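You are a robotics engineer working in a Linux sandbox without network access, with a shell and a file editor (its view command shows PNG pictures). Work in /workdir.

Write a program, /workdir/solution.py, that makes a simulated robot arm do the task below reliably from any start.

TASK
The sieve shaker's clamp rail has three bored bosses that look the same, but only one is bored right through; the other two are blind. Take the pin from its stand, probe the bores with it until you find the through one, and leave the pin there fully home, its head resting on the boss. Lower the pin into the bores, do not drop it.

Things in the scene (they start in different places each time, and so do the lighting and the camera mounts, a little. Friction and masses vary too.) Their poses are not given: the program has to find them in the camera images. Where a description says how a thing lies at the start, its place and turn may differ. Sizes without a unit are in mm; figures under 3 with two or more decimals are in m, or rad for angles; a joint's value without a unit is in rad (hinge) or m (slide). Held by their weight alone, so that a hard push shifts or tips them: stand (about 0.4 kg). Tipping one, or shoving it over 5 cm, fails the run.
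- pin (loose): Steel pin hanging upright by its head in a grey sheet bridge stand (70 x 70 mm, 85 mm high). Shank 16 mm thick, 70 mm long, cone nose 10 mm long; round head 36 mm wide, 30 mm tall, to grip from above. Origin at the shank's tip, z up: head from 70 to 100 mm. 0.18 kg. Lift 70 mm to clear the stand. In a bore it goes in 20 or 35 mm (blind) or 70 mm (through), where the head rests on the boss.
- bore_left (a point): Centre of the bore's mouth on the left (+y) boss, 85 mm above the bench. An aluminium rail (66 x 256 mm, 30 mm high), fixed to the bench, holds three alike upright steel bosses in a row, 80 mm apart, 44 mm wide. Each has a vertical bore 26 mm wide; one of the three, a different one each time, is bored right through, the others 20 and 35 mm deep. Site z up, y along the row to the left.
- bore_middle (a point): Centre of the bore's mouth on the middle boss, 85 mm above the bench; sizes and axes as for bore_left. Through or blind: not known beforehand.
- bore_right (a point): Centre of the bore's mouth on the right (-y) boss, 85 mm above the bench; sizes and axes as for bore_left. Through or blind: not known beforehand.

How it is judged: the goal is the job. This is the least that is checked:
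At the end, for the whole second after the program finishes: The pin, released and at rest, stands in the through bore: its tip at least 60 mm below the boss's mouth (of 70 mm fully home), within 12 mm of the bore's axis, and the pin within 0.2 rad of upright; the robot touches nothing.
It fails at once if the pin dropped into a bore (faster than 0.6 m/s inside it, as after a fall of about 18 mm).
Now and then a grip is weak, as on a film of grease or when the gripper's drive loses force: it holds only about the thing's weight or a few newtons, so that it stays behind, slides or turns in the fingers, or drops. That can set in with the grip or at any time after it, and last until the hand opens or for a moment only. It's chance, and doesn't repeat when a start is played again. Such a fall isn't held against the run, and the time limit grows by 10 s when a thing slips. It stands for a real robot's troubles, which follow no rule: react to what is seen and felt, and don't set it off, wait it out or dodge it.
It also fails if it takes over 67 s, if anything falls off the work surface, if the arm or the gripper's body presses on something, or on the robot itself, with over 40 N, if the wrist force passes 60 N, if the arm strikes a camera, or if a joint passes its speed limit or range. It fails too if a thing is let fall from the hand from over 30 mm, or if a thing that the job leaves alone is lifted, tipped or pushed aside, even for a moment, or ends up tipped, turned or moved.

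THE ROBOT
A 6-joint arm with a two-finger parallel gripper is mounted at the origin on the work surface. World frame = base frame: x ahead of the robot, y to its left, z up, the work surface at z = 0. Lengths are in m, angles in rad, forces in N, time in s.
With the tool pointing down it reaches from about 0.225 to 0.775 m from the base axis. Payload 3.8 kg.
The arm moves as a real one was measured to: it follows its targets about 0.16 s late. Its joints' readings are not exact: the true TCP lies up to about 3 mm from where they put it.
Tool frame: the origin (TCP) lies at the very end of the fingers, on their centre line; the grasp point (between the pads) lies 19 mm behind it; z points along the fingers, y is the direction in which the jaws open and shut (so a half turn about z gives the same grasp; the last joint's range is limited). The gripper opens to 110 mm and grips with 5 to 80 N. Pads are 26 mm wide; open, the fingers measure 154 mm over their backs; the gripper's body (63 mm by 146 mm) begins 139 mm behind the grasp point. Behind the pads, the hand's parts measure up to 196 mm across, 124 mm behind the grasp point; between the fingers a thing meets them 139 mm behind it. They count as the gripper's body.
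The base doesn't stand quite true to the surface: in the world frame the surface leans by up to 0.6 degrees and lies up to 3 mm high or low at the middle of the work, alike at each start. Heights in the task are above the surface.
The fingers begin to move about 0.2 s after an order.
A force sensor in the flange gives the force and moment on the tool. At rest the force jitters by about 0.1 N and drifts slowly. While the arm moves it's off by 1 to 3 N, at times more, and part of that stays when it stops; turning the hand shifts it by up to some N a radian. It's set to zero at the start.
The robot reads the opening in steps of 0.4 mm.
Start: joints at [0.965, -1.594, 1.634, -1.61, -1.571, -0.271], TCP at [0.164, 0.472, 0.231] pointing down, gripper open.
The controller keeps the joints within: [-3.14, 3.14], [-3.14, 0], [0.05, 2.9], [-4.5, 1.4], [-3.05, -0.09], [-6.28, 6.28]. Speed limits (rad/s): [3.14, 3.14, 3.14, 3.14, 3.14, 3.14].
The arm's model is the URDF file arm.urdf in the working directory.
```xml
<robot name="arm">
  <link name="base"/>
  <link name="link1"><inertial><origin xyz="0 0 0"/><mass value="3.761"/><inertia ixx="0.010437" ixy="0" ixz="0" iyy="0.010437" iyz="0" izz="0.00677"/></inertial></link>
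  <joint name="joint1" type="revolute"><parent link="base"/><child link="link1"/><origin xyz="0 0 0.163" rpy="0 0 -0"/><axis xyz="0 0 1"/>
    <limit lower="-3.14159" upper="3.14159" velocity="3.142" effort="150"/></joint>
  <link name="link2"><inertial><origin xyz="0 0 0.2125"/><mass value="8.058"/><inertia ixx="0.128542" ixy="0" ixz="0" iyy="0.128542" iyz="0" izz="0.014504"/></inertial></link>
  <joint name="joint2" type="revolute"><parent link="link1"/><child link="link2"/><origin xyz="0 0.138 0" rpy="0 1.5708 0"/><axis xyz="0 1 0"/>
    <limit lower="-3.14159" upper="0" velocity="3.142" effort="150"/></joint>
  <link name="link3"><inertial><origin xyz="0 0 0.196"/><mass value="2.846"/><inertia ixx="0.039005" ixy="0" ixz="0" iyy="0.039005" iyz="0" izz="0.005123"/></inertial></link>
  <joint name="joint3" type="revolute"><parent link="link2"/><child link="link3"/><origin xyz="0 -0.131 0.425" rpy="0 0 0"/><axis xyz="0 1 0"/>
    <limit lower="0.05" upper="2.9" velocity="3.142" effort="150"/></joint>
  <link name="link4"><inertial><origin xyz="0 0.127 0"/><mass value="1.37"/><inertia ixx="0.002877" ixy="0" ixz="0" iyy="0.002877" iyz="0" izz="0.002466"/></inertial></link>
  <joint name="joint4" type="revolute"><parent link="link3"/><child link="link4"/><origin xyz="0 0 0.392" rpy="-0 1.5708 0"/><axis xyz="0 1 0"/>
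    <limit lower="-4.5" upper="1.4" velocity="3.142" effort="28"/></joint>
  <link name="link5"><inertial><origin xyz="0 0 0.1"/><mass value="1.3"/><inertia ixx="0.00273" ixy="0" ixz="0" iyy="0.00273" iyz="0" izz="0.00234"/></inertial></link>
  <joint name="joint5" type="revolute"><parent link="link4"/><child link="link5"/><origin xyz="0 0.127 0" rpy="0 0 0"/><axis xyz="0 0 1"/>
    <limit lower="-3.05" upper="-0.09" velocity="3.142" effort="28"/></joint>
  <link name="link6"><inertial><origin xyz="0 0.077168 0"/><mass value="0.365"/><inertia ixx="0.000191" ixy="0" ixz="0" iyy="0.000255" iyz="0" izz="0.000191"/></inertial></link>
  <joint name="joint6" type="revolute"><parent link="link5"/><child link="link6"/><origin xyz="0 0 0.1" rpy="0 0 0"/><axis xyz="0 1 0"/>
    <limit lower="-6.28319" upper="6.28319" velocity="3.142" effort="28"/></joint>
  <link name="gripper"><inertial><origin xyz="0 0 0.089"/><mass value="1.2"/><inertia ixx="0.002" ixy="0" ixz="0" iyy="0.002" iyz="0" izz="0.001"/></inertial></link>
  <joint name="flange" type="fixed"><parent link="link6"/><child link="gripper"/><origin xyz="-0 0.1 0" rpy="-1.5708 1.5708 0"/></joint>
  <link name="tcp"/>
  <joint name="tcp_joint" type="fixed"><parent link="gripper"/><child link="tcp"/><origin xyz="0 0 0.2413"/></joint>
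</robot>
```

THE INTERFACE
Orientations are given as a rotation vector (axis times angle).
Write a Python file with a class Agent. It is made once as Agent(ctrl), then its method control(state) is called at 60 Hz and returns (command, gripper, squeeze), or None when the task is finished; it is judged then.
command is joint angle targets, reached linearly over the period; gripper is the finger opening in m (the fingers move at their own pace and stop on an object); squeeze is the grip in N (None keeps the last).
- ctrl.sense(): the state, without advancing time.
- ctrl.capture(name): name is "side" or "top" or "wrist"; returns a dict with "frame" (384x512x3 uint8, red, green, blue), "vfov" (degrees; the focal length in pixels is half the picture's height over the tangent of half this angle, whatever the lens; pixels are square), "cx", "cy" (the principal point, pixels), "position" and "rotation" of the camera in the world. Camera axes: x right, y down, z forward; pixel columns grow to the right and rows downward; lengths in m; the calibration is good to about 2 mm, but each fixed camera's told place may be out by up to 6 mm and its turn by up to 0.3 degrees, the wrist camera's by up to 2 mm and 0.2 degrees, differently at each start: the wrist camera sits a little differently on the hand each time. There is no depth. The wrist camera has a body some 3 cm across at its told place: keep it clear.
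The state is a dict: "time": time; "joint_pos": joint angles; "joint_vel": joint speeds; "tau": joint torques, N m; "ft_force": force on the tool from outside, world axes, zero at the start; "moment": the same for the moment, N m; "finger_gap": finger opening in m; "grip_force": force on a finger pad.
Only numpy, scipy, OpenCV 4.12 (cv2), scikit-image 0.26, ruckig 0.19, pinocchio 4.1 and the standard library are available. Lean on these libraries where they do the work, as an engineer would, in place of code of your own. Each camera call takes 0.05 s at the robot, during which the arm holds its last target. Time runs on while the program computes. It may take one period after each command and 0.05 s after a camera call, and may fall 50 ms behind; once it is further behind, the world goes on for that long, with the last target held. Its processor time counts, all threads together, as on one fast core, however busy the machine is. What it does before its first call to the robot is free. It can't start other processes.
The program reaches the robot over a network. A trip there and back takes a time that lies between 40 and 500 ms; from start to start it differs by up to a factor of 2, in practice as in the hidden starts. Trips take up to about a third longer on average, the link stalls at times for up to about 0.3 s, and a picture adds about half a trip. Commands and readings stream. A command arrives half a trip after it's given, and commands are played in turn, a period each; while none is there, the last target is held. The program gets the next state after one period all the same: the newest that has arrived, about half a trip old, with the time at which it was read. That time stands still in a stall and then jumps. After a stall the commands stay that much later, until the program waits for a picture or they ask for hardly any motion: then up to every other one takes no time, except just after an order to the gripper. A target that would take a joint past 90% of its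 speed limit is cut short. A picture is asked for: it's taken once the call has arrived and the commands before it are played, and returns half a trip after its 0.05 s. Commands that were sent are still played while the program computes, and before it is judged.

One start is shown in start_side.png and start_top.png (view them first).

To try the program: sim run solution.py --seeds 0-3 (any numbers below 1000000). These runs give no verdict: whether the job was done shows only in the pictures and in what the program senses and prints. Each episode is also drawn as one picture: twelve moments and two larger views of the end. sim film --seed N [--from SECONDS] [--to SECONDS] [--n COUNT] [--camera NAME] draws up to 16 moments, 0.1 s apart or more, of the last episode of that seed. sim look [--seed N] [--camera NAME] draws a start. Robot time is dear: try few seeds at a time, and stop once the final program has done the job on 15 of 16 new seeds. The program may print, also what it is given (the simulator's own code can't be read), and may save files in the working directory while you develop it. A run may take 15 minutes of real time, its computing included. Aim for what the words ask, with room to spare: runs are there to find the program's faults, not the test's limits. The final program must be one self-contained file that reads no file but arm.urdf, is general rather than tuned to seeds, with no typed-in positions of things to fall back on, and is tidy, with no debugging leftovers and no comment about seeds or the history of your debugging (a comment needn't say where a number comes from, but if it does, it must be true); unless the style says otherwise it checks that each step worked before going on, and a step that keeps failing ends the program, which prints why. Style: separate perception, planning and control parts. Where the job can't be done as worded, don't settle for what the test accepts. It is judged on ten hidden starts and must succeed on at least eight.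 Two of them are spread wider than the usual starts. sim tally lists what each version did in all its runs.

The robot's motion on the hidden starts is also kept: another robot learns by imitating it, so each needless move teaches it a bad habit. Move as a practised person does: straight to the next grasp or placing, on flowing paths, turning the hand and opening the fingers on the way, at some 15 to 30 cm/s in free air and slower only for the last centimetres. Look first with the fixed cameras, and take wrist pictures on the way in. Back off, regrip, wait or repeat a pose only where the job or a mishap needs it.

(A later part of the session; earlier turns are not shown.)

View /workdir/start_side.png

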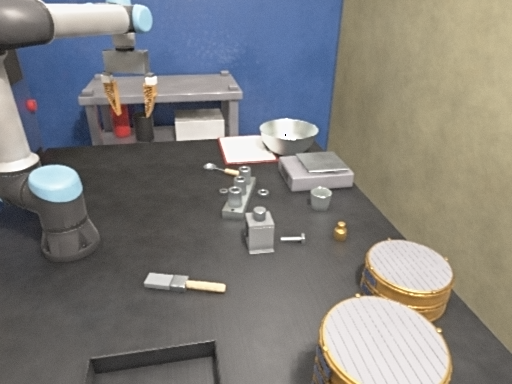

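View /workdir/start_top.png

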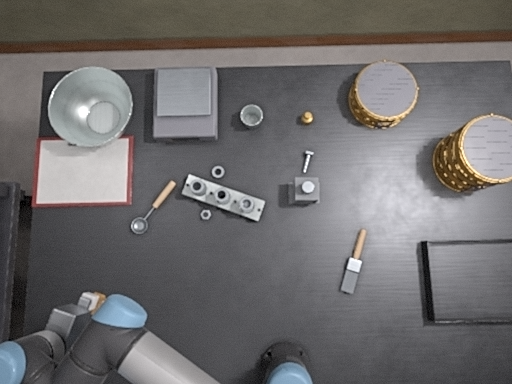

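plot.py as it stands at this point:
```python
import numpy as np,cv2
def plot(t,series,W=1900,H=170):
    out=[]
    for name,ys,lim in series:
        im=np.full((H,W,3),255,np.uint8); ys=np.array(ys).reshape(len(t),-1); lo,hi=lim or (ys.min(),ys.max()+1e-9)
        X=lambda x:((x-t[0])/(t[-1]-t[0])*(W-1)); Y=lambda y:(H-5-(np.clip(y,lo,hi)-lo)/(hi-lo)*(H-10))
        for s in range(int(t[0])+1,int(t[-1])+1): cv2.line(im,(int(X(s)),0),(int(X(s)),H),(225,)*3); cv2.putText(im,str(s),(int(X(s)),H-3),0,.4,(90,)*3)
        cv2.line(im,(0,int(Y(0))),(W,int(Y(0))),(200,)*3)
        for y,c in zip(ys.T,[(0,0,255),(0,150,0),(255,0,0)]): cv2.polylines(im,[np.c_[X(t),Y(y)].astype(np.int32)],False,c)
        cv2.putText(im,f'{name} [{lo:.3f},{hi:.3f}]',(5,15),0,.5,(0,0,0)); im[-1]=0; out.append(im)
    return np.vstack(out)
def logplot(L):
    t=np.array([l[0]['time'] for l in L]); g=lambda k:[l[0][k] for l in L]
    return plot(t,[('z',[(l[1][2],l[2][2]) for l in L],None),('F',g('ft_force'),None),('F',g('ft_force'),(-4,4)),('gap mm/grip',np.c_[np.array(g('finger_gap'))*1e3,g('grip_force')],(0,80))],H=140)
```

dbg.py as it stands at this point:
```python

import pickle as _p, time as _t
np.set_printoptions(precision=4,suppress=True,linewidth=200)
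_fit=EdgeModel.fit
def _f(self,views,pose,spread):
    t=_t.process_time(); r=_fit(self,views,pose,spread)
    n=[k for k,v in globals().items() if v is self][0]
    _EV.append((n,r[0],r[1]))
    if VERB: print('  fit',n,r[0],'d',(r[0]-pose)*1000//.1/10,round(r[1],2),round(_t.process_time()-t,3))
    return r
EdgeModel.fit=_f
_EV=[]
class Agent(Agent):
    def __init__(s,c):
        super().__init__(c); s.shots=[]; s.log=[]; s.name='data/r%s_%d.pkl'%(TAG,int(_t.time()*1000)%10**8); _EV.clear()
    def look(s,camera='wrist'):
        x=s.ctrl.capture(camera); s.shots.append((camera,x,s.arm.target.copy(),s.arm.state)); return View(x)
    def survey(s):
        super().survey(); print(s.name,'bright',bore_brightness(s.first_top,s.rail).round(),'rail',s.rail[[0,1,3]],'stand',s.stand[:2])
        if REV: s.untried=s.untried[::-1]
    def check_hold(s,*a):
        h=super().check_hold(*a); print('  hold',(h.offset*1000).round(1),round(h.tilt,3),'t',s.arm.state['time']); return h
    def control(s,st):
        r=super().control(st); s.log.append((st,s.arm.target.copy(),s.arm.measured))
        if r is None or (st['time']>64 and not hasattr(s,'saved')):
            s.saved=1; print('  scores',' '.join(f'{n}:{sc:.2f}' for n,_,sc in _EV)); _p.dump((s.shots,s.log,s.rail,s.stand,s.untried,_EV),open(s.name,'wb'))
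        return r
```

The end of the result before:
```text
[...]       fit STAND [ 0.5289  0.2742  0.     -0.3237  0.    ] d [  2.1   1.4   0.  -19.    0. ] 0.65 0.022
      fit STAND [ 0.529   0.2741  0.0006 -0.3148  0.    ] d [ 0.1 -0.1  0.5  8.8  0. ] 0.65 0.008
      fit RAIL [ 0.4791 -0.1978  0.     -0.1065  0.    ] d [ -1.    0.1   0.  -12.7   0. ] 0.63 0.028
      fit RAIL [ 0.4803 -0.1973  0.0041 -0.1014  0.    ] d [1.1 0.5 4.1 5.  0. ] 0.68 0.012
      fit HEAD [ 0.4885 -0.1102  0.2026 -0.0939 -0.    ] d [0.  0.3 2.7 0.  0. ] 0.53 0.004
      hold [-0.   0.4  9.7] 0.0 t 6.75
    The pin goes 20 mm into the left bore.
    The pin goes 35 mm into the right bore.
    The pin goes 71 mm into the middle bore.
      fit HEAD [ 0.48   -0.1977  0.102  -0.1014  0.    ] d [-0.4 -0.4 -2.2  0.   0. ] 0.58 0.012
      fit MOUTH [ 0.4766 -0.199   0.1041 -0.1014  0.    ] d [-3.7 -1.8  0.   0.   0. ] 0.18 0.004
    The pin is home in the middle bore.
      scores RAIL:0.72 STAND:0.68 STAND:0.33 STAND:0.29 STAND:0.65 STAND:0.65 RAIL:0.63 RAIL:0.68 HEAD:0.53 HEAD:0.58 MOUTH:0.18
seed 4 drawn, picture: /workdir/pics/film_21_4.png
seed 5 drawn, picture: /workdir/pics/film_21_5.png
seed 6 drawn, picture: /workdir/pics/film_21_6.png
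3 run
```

```bash
cd /workdir; sed -i "s/super().survey(); print/super().survey(); s.name='data\/r%s_%d_%d.pkl'%(TAG,s.rail[0]*1000,s.stand[0]*1000); print/" dbg.py; cat > show.py <<'E'
import sys,pickle
from plot import *
D=[pickle.load(open(f,'rb')) for f in sys.argv[1:]]
cv2.imwrite('m2.png',np.vstack([logplot(d[1]) for d in D]))
ims=[s[1]['frame'][...,::-1] for d in D for s in d[0][2:]]
ims+= [ims[0]*0]*(-len(ims)%4)
cv2.imwrite('m.png',np.vstack([np.hstack(ims[i:i+4]) for i in range(0,len(ims),4)]))
E
python3 show.py data/ra_*; python3 -c "
import pickle,numpy as np
np.set_printoptions(precision=1,suppress=True)
L=pickle.load(open('data/ra_88424797.pkl','rb'))[1]
for l in L[::2]:
  if l[0]['ft_force'][2]>1 and l[0]['time']>9: print(l[0]['time'],(l[1][2]*1e3).round(1),(l[2][2]*1e3).round(1),l[0]['ft_force'],l[0]['grip_force'],l[0]['finger_gap'])"
```

View /workdir/m2.png

View /workdir/m.png

```text
10.0083 136.6 141.5 [ 4.2 -2.   1.7] 18.003684381837957 0.03311
10.0417 136.4 141.2 [ 4.2 -2.1  2.4] 18.0023391902796 0.03311
10.075 136.4 140.9 [ 4.1 -2.4  2.1] 18.002347986475797 0.03311
10.1083 136.4 140.4 [ 4.6 -1.9  2. ] 18.002236094835098 0.03311
10.1417 136.4 140.0 [ 4.5 -1.9  1.7] 18.00217665535456 0.03311
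10.175 136.4 139.5 [ 4.2 -2.1  2.1] 18.002247502518003 0.03311
10.1917 136.4 139.3 [ 4.3 -2.   2. ] 18.002097704375046 0.03311
10.225 136.4 138.8 [ 4.3 -2.   1.9] 18.002317119353393 0.03311
10.275 136.4 138.1 [ 4.1 -2.1  1.7] 18.002168880375393 0.03311
10.5167 136.4 136.7 [ 4.  -1.6  2.1] 18.00230909662787 0.033495
10.5333 136.7 136.6 [ 4.2 -1.6  2. ] 18.002199328948336 0.033495
10.5667 137.3 136.6 [ 4.1 -1.7  2.4] 18.002267955998832 0.033495
10.6083 138.6 136.6 [ 4.1 -1.8  1.9] 18.002312872440598 0.033495
10.65 140.7 136.5 [ 4.1 -1.7  2.1] 18.00241023001945 0.033495
10.675 143.6 136.5 [ 4.1 -1.9  2.1] 18.002240609548608 0.033495
10.7 147.3 136.6 [ 4.  -1.9  2.2] 18.002252407268315 0.033495
10.75 151.7 136.6 [ 4.2 -1.8  1.4] 18.001348663074168 0.033495
14.55 117.5 121.6 [ 3.7 -1.9  2.4] 18.001962288399227 0.033495
14.5833 117.3 121.2 [ 3.9 -1.8  2.2] 17.999057830029415 0.033495
14.6167 117.3 120.9 [ 3.9 -1.6  2.2] 17.99998152793478 0.033495
14.65 118.3 120.5 [ 3.9 -1.6  5.9] 17.99984132962038 0.033495
14.6833 120.4 120.3 [ 3.5 -2.2 10.3] 17.999509348639435 0.033495
14.7167 121.8 120.1 [ 3.5 -2.3 13.5] 17.999254596652463 0.033495
14.75 122.7 120.0 [ 3.3 -2.3 16.6] 17.999409104377264 0.033495
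14.7833 124.5 119.7 [ 3.3 -2.6 19.9] 17.999350234604208 0.033495
14.8083 127.0 119.7 [ 3.  -2.6 21.2] 17.9993079972337 0.033495
14.8417 130.4 119.7 [ 3.3 -2.3 18.9] 17.99935328264837 0.033495
14.875 134.6 120.1 [ 3.5 -1.8 11.6] 17.999714355828473 0.033495
14.9167 139.4 120.5 [ 3.8 -2.   2.1] 18.000415839636727 0.033495
19.8083 80.2 85.8 [ 3.3 -1.4  4.5] 19.86574141528248 0.033495
19.8417 81.5 85.5 [ 0.9 -1.1 11.9] 20.380908801786006 0.033495
19.875 84.2 85.3 [-1.3 -0.4 17.8] 20.70050852410553 0.033495
19.8833 85.6 85.3 [-1.6 -0.6 19.2] 20.784907872897875 0.033495
19.9167 85.6 85.1 [-3.6 -0.4 25.1] 21.120246570758923 0.033495
19.9833 85.6 84.8 [-7.3  0.3 35.5] 21.903605772490096 0.033495
20.0167 85.6 84.6 [-8.8  0.3 40.7] 22.34433222745338 0.033495
20.05 85.6 84.4 [-11.1   1.   46. ] 22.79280652787861 0.033495
20.0833 85.6 84.2 [-12.8   1.2  51.1] 23.25088128758921 0.033495
20.1167 85.6 84.1 [-12.3   1.5  50.4] 23.82383389929032 0.033495
20.15 85.6 84.2 [-10.2   1.1  43.9] 23.240177636297403 0.033495
20.1667 85.6 84.4 [-7.4  0.4 36.3] 22.717326073174604 0.033495
20.2 85.6 84.8 [-1.6 -0.7 21.7] 21.83274682136698 0.033495
20.25 85.6 85.2 [ 1.  -1.2 10.9] 21.07934779380969 0.033495
20.2833 85.6 85.4 [ 3.  -1.9  5.6] 2.3956686027980822 0.036574999999999996
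```

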